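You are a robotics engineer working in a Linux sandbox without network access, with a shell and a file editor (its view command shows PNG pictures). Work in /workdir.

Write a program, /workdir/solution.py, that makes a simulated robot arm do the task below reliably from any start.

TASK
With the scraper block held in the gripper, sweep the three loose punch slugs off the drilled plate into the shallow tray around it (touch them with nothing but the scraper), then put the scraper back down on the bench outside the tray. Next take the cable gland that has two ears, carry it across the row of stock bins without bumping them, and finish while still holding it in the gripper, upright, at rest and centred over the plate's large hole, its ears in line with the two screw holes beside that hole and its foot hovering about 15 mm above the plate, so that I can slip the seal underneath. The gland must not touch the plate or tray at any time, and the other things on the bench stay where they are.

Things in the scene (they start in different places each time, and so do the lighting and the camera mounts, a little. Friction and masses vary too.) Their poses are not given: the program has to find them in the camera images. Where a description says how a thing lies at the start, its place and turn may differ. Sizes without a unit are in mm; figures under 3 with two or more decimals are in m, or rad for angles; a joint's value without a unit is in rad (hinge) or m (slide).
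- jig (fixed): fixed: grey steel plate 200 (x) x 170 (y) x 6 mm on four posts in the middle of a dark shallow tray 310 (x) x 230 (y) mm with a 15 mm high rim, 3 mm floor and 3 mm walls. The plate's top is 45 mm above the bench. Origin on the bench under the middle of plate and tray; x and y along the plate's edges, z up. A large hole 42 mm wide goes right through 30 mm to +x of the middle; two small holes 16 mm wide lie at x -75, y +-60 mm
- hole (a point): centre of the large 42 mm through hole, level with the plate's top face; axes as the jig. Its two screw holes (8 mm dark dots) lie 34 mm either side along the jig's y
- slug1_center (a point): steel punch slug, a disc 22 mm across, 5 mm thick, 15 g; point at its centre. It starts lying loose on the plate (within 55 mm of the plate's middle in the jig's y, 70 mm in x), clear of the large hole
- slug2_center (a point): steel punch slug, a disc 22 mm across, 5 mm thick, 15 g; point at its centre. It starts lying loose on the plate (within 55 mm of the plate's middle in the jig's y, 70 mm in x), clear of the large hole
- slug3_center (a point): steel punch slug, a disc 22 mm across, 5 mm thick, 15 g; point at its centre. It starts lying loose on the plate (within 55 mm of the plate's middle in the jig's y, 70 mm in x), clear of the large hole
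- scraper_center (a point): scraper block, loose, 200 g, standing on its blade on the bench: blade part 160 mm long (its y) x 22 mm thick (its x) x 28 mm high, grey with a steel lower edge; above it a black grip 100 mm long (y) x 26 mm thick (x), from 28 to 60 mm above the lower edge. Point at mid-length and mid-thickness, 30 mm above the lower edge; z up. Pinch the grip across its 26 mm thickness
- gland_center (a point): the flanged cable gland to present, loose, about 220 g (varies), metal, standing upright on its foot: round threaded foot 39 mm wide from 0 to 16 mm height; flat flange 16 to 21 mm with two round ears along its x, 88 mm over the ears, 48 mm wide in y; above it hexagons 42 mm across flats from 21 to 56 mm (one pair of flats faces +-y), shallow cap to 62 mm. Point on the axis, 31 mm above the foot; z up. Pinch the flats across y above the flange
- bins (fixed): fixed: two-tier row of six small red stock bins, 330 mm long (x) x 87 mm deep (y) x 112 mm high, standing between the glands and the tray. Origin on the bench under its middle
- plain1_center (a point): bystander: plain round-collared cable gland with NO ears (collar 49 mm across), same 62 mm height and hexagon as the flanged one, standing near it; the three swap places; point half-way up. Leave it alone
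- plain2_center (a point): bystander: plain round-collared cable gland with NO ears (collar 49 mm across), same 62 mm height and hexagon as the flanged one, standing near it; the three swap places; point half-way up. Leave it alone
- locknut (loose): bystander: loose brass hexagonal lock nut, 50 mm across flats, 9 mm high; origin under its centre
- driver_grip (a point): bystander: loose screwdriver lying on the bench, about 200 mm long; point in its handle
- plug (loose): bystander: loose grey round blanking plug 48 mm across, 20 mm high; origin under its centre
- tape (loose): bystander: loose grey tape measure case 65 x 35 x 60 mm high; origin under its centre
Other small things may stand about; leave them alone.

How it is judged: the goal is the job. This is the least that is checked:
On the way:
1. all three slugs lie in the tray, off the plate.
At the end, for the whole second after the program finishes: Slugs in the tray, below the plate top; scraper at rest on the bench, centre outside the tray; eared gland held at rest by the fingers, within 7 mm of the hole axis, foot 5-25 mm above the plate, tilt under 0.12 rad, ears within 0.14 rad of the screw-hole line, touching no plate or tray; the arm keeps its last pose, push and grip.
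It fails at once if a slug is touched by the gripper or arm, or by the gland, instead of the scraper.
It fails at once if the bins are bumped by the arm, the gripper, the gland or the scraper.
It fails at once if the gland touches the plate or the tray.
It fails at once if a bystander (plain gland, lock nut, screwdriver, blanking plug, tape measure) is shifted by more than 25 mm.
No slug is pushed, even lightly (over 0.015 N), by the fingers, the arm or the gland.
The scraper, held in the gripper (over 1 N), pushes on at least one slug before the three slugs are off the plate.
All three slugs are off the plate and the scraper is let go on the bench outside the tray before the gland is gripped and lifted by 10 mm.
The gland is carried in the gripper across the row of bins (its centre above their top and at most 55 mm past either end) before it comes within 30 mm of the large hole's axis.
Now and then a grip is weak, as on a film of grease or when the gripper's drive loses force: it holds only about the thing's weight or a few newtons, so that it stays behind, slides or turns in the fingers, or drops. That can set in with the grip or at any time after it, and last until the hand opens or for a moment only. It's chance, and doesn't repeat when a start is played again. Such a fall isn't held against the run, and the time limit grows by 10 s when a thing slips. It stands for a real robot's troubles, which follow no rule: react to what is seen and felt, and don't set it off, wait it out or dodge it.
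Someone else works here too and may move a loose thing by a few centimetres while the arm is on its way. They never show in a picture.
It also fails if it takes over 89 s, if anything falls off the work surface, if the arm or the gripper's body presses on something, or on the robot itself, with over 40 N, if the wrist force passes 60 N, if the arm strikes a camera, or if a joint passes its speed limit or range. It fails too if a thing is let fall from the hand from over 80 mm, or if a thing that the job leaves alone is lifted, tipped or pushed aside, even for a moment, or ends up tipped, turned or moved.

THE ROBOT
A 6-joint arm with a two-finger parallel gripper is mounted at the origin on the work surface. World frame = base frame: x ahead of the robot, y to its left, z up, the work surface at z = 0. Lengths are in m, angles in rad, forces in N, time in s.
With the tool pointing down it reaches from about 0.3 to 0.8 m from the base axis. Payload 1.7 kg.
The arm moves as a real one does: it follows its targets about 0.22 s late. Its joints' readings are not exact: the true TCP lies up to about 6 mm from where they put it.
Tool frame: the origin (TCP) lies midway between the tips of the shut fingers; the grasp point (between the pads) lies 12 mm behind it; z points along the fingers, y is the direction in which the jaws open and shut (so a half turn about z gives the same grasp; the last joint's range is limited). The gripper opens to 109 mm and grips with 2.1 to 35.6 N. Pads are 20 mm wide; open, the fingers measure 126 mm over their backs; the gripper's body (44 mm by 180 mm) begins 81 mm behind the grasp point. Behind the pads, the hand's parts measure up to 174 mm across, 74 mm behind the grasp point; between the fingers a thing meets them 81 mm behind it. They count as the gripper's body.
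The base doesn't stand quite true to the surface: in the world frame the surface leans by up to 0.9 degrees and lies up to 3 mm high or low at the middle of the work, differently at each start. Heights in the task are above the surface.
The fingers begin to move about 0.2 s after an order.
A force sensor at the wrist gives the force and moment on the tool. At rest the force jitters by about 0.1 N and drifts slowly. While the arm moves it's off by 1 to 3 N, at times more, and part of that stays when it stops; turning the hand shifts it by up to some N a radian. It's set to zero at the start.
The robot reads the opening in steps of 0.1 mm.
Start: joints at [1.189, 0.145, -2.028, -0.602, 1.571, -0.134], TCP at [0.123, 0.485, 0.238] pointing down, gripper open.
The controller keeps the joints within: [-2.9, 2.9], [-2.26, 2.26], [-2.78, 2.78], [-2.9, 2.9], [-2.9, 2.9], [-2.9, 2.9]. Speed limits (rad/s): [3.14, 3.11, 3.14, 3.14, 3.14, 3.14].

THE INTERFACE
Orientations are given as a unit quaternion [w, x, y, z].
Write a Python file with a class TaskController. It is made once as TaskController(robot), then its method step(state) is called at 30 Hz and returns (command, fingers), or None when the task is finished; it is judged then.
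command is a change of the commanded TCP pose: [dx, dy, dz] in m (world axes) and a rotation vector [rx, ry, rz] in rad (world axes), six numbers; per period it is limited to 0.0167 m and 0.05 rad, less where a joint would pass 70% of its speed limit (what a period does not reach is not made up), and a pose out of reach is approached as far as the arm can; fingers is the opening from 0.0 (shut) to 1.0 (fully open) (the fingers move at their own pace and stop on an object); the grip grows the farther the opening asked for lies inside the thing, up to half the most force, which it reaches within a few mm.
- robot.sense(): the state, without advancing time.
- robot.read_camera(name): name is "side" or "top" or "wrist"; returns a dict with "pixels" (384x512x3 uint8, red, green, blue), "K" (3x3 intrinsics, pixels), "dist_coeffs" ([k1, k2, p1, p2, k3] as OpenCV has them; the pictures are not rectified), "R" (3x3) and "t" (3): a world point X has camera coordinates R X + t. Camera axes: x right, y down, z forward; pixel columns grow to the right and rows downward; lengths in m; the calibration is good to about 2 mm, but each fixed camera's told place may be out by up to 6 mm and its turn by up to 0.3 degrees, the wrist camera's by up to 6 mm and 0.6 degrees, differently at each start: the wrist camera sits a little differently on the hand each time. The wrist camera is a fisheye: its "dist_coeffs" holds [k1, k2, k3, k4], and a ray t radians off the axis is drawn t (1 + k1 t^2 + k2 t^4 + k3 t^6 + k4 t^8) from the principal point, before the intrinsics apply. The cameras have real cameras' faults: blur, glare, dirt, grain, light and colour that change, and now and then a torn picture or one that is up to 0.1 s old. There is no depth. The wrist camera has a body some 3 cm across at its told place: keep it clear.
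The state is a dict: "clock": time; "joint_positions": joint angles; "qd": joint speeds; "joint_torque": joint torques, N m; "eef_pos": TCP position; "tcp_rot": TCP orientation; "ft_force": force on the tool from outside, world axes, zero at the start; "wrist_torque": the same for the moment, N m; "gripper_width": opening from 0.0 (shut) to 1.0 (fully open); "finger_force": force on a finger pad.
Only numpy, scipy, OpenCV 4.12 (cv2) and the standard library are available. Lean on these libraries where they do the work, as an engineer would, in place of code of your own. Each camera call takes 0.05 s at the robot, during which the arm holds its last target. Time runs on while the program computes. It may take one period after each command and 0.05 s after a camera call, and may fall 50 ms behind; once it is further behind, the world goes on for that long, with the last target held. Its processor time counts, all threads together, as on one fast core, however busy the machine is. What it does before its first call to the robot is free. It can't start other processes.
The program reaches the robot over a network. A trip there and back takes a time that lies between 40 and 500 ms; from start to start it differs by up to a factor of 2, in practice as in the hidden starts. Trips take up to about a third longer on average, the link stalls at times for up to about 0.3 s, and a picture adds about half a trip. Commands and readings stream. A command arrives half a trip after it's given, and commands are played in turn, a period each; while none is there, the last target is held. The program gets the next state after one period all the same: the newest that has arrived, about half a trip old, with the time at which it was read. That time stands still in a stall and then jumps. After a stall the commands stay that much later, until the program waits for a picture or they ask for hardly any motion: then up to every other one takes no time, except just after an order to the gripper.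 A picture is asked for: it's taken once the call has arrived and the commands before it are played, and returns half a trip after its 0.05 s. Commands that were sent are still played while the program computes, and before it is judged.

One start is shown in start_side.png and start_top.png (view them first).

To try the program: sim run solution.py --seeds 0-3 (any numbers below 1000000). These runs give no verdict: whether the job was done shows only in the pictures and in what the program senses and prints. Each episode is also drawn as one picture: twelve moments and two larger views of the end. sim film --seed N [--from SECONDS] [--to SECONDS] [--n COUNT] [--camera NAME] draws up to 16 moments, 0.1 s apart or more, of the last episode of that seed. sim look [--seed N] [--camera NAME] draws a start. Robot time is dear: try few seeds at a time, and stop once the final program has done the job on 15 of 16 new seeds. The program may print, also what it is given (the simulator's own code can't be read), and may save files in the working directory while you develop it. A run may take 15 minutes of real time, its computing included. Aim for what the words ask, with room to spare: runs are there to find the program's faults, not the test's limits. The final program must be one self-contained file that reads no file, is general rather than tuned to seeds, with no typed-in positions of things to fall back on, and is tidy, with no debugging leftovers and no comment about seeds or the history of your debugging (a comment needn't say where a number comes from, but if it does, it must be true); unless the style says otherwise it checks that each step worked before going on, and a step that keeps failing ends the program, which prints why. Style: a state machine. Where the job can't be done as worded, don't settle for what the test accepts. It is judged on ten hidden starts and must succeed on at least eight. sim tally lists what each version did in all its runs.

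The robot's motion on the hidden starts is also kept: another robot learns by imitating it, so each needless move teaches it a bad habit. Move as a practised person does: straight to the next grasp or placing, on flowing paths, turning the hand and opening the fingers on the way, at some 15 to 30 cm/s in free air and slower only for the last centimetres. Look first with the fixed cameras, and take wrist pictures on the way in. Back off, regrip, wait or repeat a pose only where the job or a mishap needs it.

View /workdir/start_side.png

View /workdir/start_top.png

```bash
cd /workdir; ls -la; sim --help; sim run --help; sim look --help; sim film --help; nproc; python3 -c "import numpy, scipy, cv2; print(numpy.__version__, scipy.__version__, cv2.__version__)"; pip list 2>/dev/null
```

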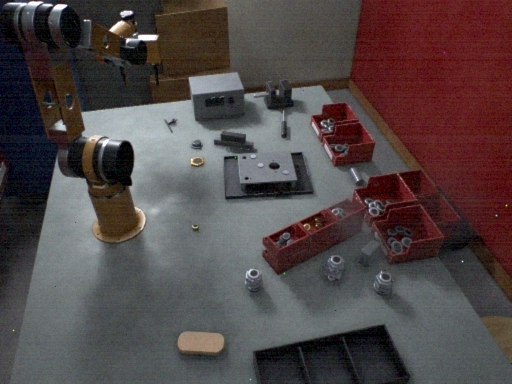

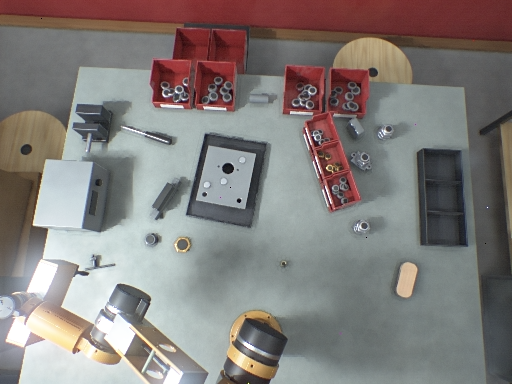

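```text
total 612
drwxr-xr-x  3 agent agent   4096 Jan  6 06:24 .
drwxr-xr-x 23 root  root    4096 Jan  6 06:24 ..
drwxr-xr-x  2 agent agent   4096 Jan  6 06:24 pics
-rw-r--r--  1 agent agent 331986 Jan  1  1970 start_side.png
-rw-r--r--  1 agent agent 276334 Jan  1  1970 start_top.png
usage: sim [-h] {run,look,film,tally} ...

positional arguments:
  {run,look,film,tally}

options:
  -h, --help            show this help message and exit
usage: sim run [-h] [--seeds SEEDS] [--film] program

positional arguments:
  program

options:
  -h, --help     show this help message and exit
  --seeds SEEDS
  --film
usage: sim look [-h] [--seed SEED] [--camera CAMERA]

options:
  -h, --help       show this help message and exit
  --seed SEED
  --camera CAMERA
usage: sim film [-h] [--seed SEED] [--from START] [--to STOP] [--n N]
                [--camera CAMERA]

options:
  -h, --help       show this help message and exit
  --seed SEED
  --from START
  --to STOP
  --n N
  --camera CAMERA
4
2.3.5 1.16.1 4.12.0
```

```bash
cd /workdir; ls pics; for s in 0 1 2; do sim look --seed $s; done; sim look --seed 0 --camera wrist; ls -la pics; sim tally
```

```text
picture: /workdir/pics/look_1.png
picture: /workdir/pics/look_2.png
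picture: /workdir/pics/look_3.png
picture: /workdir/pics/look_4.png
total 1004
drwxr-xr-x 2 agent agent   4096 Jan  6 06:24 .
drwxr-xr-x 3 agent agent   4096 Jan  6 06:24 ..
-rw-r--r-- 1 agent agent 223828 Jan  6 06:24 look_1.png
-rw-r--r-- 1 agent agent 212291 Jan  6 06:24 look_2.png
-rw-r--r-- 1 agent agent 228819 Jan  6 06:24 look_3.png
-rw-r--r-- 1 agent agent 349392 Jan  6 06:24 look_4.png
no runs yet
```

View /workdir/pics/look_1.png

View /workdir/pics/look_2.png

View /workdir/pics/look_4.png

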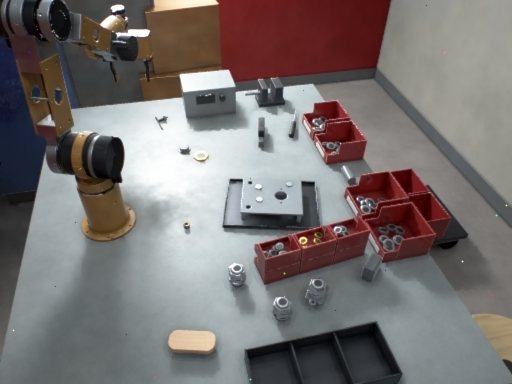

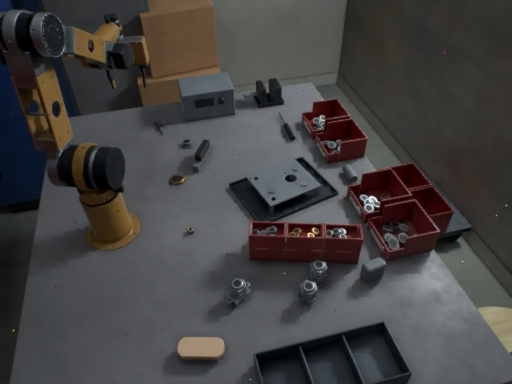

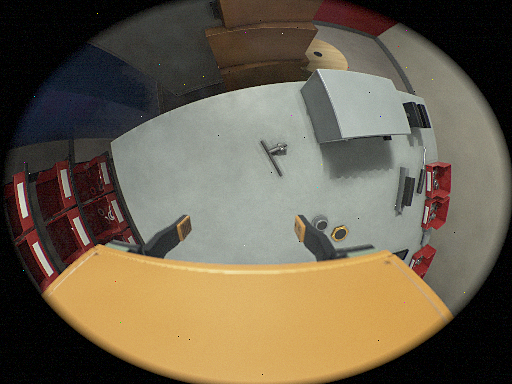

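```bash
cd /workdir; mkdir -p data dev; cat > dev/probe.py <<'E'
import numpy as np, pickle, time, os
class TaskController:
    def __init__(s, robot):
        s.r=robot; s.n=0
    def step(s, st):
        if s.n==0:
            d={'st':st}
            for k in ('top','side','wrist','top2'):
                d[k]=s.r.read_camera(k.rstrip('2')); print(k, s.r.sense()['clock'])
            i=len(os.listdir('/workdir/data'))
            pickle.dump(d,open('/workdir/data/s%02d.pkl'%i,'wb'))
            if i==0:
                print(st)
                for k in ('top','side','wrist'): print(k,{a:b for a,b in d[k].items() if a!='pixels'})
        s.n+=1
        return None
E
time sim run dev/probe.py --seeds 0-3; ls data pics; sim tally
```

```text
seed 0: ran (1.97 s)
  peaks (forces smoothed over 0.04 s; joint_speed as a share of its limit): {'wrist_N': 0.02, 'joint_speed': 0.0}
  printed:
    top 0.125
    side 0.2667
    wrist 0.4667
    top2 0.625
    {'clock': 0.0, 'joint_positions': array([ 1.1889783 ,  0.14559651, -2.02907479, -0.60192094,  1.57080694,
           -0.13405833]), 'qd': array([ 1.09748118e-03, -4.79573312e-04, -2.62556330e-03, -8.34916312e-04,
           -1.30332877e-03,  1.09195940e-05]), 'joint_torque': array([ 8.92785766e-03, -1.73814371e+01,  1.29959093e+01, -3.20900282e+00,
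           -1.53025014e-02,  1.45130678e-02]), 'eef_pos': array([0.12245746, 0.48431979, 0.23767933]), 'tcp_rot': array([ 4.87187224e-04,  7.89060045e-01,  6.14315303e-01, -8.46900114e-04]), 'ft_force': array([0., 0., 0.]), 'wrist_torque': array([-5.04677394e-05, -7.10097216e-04,  4.29545191e-04]), 'finger_force': 0.0, 'gripper_width': 0.9995587424158854}
    top {'K': array([[345.12      ,   0.        , 263.21733333],
           [  0.        , 344.74666667, 191.98      ],
           [  0.        ,   0.        ,   1.        ]]), 'dist_coeffs': array([-5.457e-02,  6.415e-02,  2.800e-04, -1.000e-05, -2.073e-02]), 'R': array([[-0.02417637, -0.99965149, -0.01060205],
           [-0.9742485 ,  0.02593748, -0.22398014],
           [ 0.22417707,  0.00491401, -0.97453604]]), 't': array([-0.01602868,  0.48020945,  1.09592627])}
    side {'K': array([[428.856,   0.   , 255.5  ],
           [  0.   , 428.856, 191.5  ],
           [  0.   ,   0.   ,   1.   ]]), 'dist_coeffs': array([0., 0., 0., 0., 0.]), 'R': array([[ 0.97383583, -0.22722369,  0.00362938],
           [-0.147895  , -0.64581285, -0.7490346 ],
           [ 0.1725423 ,  0.72889996, -0.66252094]]), 't': array([-0.47201267,  0.09997496,  1.39162708])}
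    wrist {'K': array([[173.67466667,   0.        , 255.75066667],
           [  0.        , 154.57066667, 195.628     ],
           [  0.        ,   0.        ,   1.        ]]), 'dist_coeffs': array([-0.01477, -0.03108,  0.00975, -0.00104]), 'R': array([[ 0.96932117, -0.24579193, -0.00167173],
           [-0.23733158, -0.93768274,  0.25382041],
           [-0.06395456, -0.24563675, -0.96724992]]), 't': array([-0.01521725,  0.45039735,  0.53180783])}
seed 1: ran (2.06 s)
  peaks (forces smoothed over 0.04 s; joint_speed as a share of its limit): {'wrist_N': 0.09, 'joint_speed': 0.0}
  printed:
    top 0.1417
    side 0.3167
    wrist 0.5167
    top2 0.7
seed 2: ran (1.98 s)
  peaks (forces smoothed over 0.04 s; joint_speed as a share of its limit): {'wrist_N': 0.07, 'joint_speed': 0.0}
  printed:
    top 0.2167
    side 0.3583
    wrist 0.5167
    top2 0.6583
seed 3: ran (1.84 s)
  peaks (forces smoothed over 0.04 s; joint_speed as a share of its limit): {'wrist_N': 0.07, 'joint_speed': 0.0}
  printed:
    top 0.1083
    side 0.2417
    wrist 0.375
    top2 0.5167
4 run
data:
s00.pkl
s01.pkl
s02.pkl
s03.pkl

pics:
look_1.png
look_2.png
look_3.png
look_4.png
version 1, dev/probe.py: 4 runs, on seeds 0-3; peak wrist force 0 N, highest fall 0 mm, largest shift of a thing to be left alone 0 mm
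The program as it stands hasn't run.

real	0m3.696s
user	0m0.025s
sys	0m0.000s
```

```bash
cd /workdir; sim run dev/probe.py --seeds 4-23 | grep -v -e peaks -e printed | paste -s | fold -w 200; cat > dev/common.py <<'E'
import numpy as np, cv2, pickle
from scipy.spatial.transform import Rotation as Rot
def load(i): return pickle.load(open('/workdir/data/s%02d.pkl'%i,'rb'))
def proj(c,X,fish=False):
    X=np.asarray(X,float); P=X.reshape(-1,3)@c['R'].T+c['t']; K=c['K']; d=c['dist_coeffs']
    if len(d)==4:
        r=np.hypot(P[:,0],P[:,1]); t=np.arctan2(r,P[:,2]); t2=t*t
        s=t*(1+t2*(d[0]+t2*(d[1]+t2*(d[2]+t2*d[3]))))/np.maximum(r,1e-9)
        x=P[:,0]*s;y=P[:,1]*s
    else:
        a=P[:,0]/P[:,2];b=P[:,1]/P[:,2];r2=a*a+b*b;f=1+r2*(d[0]+r2*(d[1]+r2*d[4]))
        x=a*f+2*d[2]*a*b+d[3]*(r2+2*a*a); y=b*f+d[2]*(r2+2*b*b)+2*d[3]*a*b
    return np.stack([K[0,0]*x+K[0,2],K[1,1]*y+K[1,2]],-1).reshape(X.shape[:-1]+(2,))
def ortho(c,x0,x1,y0,y1,z,res=0.001):
    xs=np.arange(x1,x0,-res); ys=np.arange(y1,y0,-res)
    X=np.stack(list(np.meshgrid(xs,ys,indexing='ij'))+[np.full((len(xs),len(ys)),z)],-1)
    uv=proj(c,X).astype(np.float32)
    return cv2.remap(c['pixels'],uv[...,0],uv[...,1],cv2.INTER_CUBIC)
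def save(n,im): cv2.imwrite('/workdir/pics/'+n+'.png',im[...,::-1] if im.ndim==3 else im)
def tile(ims,n):
    while len(ims)%n: ims=ims+[ims[0]*0]
    return np.vstack([np.hstack(ims[i:i+n]) for i in range(0,len(ims),n)])
E
cd dev; python3 -c "
from common import *
for k in range(2):
  save('o%d'%k,tile([ortho(load(i)['top'],0.2,0.9,-0.6,0.55,0.03,0.0018) for i in range(12*k,12*k+12)],3))
d=load(0)
for k in ('top','side','wrist'): print(k,-d[k]['R'].T@d[k]['t'])
for i in range(4):
  d=load(i);R=Rot.from_quat(d['st']['tcp_rot'],scalar_first=True).as_matrix();c=d['wrist']
  print(R.T@(-c['R'].T@c['t']-d['st']['eef_pos'])); print((R.T@c['R'].T).round(4))
"
```

View /workdir/pics/o0.png

View /workdir/pics/o1.png

```text
seed 4: ran (1.82 s)	    top 0.1	    side 0.225	    wrist 0.3667	    top2 0.4917	seed 5: ran (2.07 s)	    top 0.1	    side 0.45	    wrist 0.6083	    top2 0.75	seed 6: 
ran (1.92 s)	    top 0.125	    side 0.2833	    wrist 0.4333	    top2 0.5917	seed 7: ran (1.97 s)	    top 0.1167	    side 0.3	    wrist 0.4667	    top2 0.625	seed 8: ran (1.8
2 s)	    top 0.1083	    side 0.2417	    wrist 0.375	    top2 0.5	seed 9: ran (1.89 s)	    top 0.1167	    side 0.2583	    wrist 0.4	    top2 0.5583	seed 10: ran (1.83 s)	    top 0.1083	
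    side 0.2417	    wrist 0.375	    top2 0.5083	seed 11: ran (1.93 s)	    top 0.1083	    side 0.2667	    wrist 0.425	    top2 0.6	seed 12: ran (1.84 s)	    top 0.1	    side 0.2417	    wris
t 0.3833	    top2 0.5167	seed 13: ran (1.92 s)	    top 0.125	    side 0.2667	    wrist 0.4333	    top2 0.5833	seed 14: ran (1.82 s)	    top 0.1	    side 0.2333	    wrist 0.3667
	    top2 0.4917	seed 15: ran (2.02 s)	    top 0.15	    side 0.325	    wrist 0.5	    top2 0.675	seed 16: ran (1.97 s)	    top 0.125	    side 0.2833	    wrist 0.4583	    top2
 0.625	seed 17: ran (1.99 s)	    top 0.1417	    side 0.3	    wrist 0.475	    top2 0.65	seed 18: ran (2.02 s)	    top 0.1417	    side 0.3167	    wrist 0.4833	    top2 0.6833	seed 19:
 ran (2.0 s)	    top 0.2583	    side 0.3917	    wrist 0.5333	    top2 0.6667	seed 20: ran (2.01 s)	    top 0.1333	    side 0.3167	    wrist 0.4833	    top2 0.675	seed 21: ran (1.
81 s)	    top 0.1	    side 0.225	    wrist 0.35	    top2 0.475	seed 22: ran (1.87 s)	    top 0.1083	    side 0.25	    wrist 0.3833	    top2 0.5417	seed 23: ran (1.97 s)	    top 
0.125	    side 0.2917	    wrist 0.4667	    top2 0.6417	20 run
top [ 0.22177429 -0.03386391  1.17540709]
side [ 0.2343341  -1.05704427  0.9985799 ]
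wrist [0.15565546 0.54922109 0.40004559]
[ 0.07074639  0.01622423 -0.16250788]
[[-6.000e-04 -9.677e-01 -2.519e-01]
 [ 1.000e+00 -2.000e-04 -1.500e-03]
 [ 1.400e-03 -2.519e-01  9.677e-01]]
[ 0.07074567  0.01625301 -0.16253697]
[[-5.000e-04 -9.678e-01 -2.519e-01]
 [ 1.000e+00 -2.000e-04 -1.500e-03]
 [ 1.400e-03 -2.519e-01  9.678e-01]]
[ 0.07096224  0.01626546 -0.16302323]
[[-5.00e-04 -9.68e-01 -2.51e-01]
 [ 1.00e+00 -2.00e-04 -1.40e-03]
 [ 1.30e-03 -2.51e-01  9.68e-01]]
[ 0.07075282  0.01624515 -0.16254487]
[[-6.000e-04 -9.678e-01 -2.519e-01]
 [ 1.000e+00 -2.000e-04 -1.400e-03]
 [ 1.300e-03 -2.519e-01  9.678e-01]]
```

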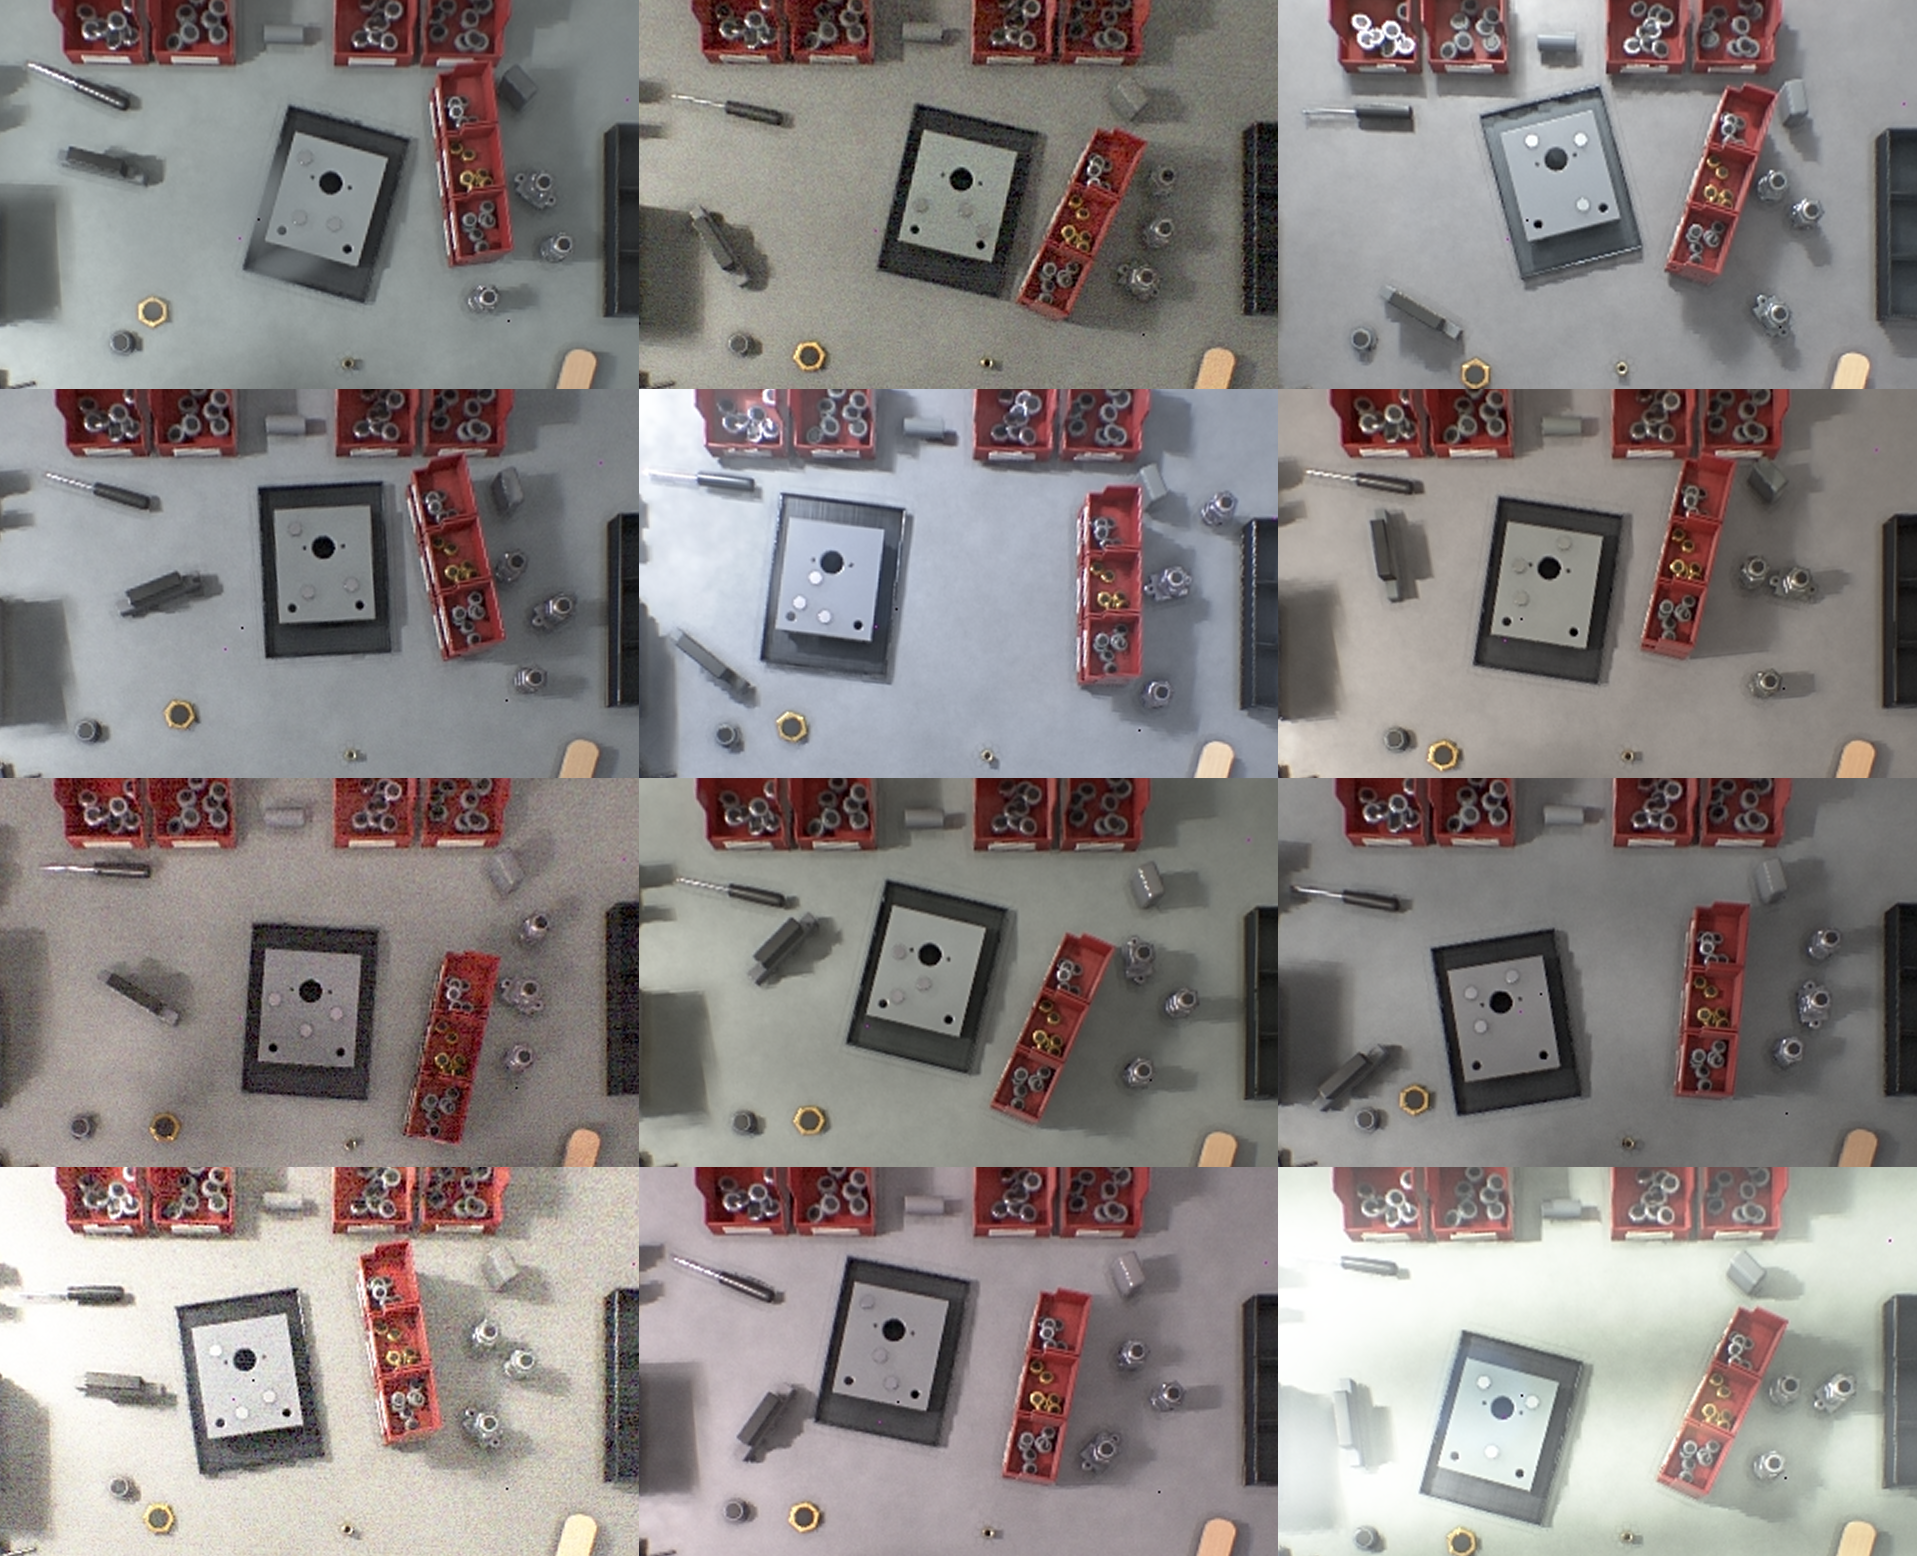

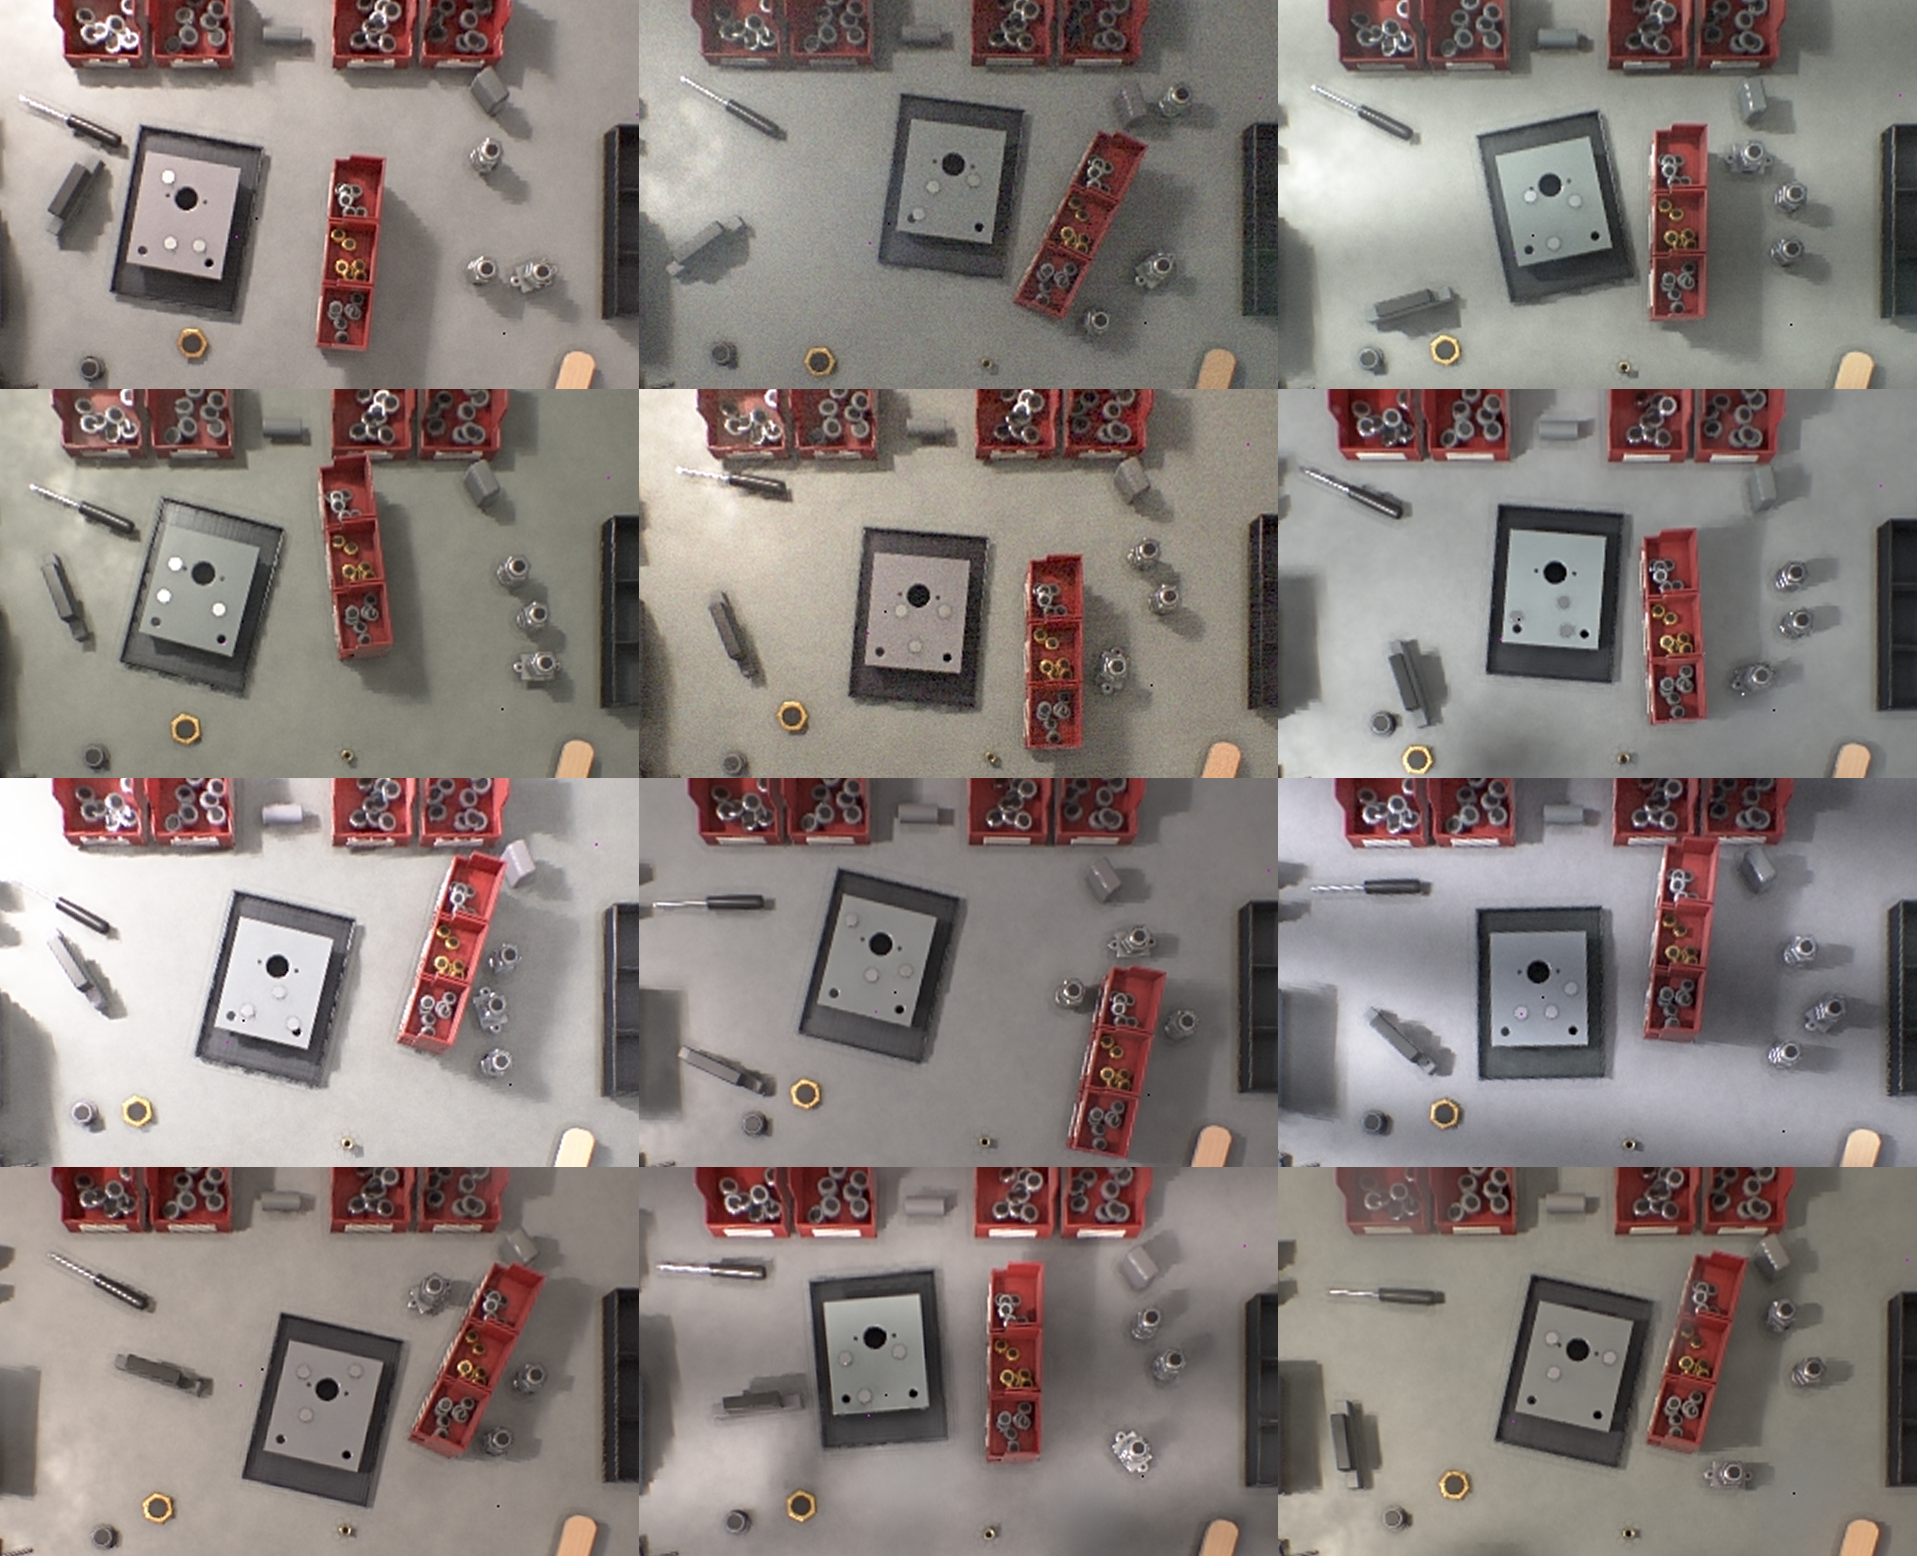

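```bash
cd /workdir/dev; python3 -c "
from common import *
up=lambda im,f: cv2.resize(im,None,fx=f,fy=f,interpolation=cv2.INTER_CUBIC)
save('a',tile([up(load(i)['wrist']['pixels'][195:275,130:380],3.8) for i in range(12)],2))
save('b',np.hstack([up(load(0)['side']['pixels'][0:100,60:180],8),up(load(2)['side']['pixels'][0:100,60:180],8)]))
save('c',tile([up(load(i)['side']['pixels'][110:330,160:420],2.4) for i in range(9)],3))
"
```

View /workdir/pics/a.png

View /workdir/pics/b.png

View /workdir/pics/c.png

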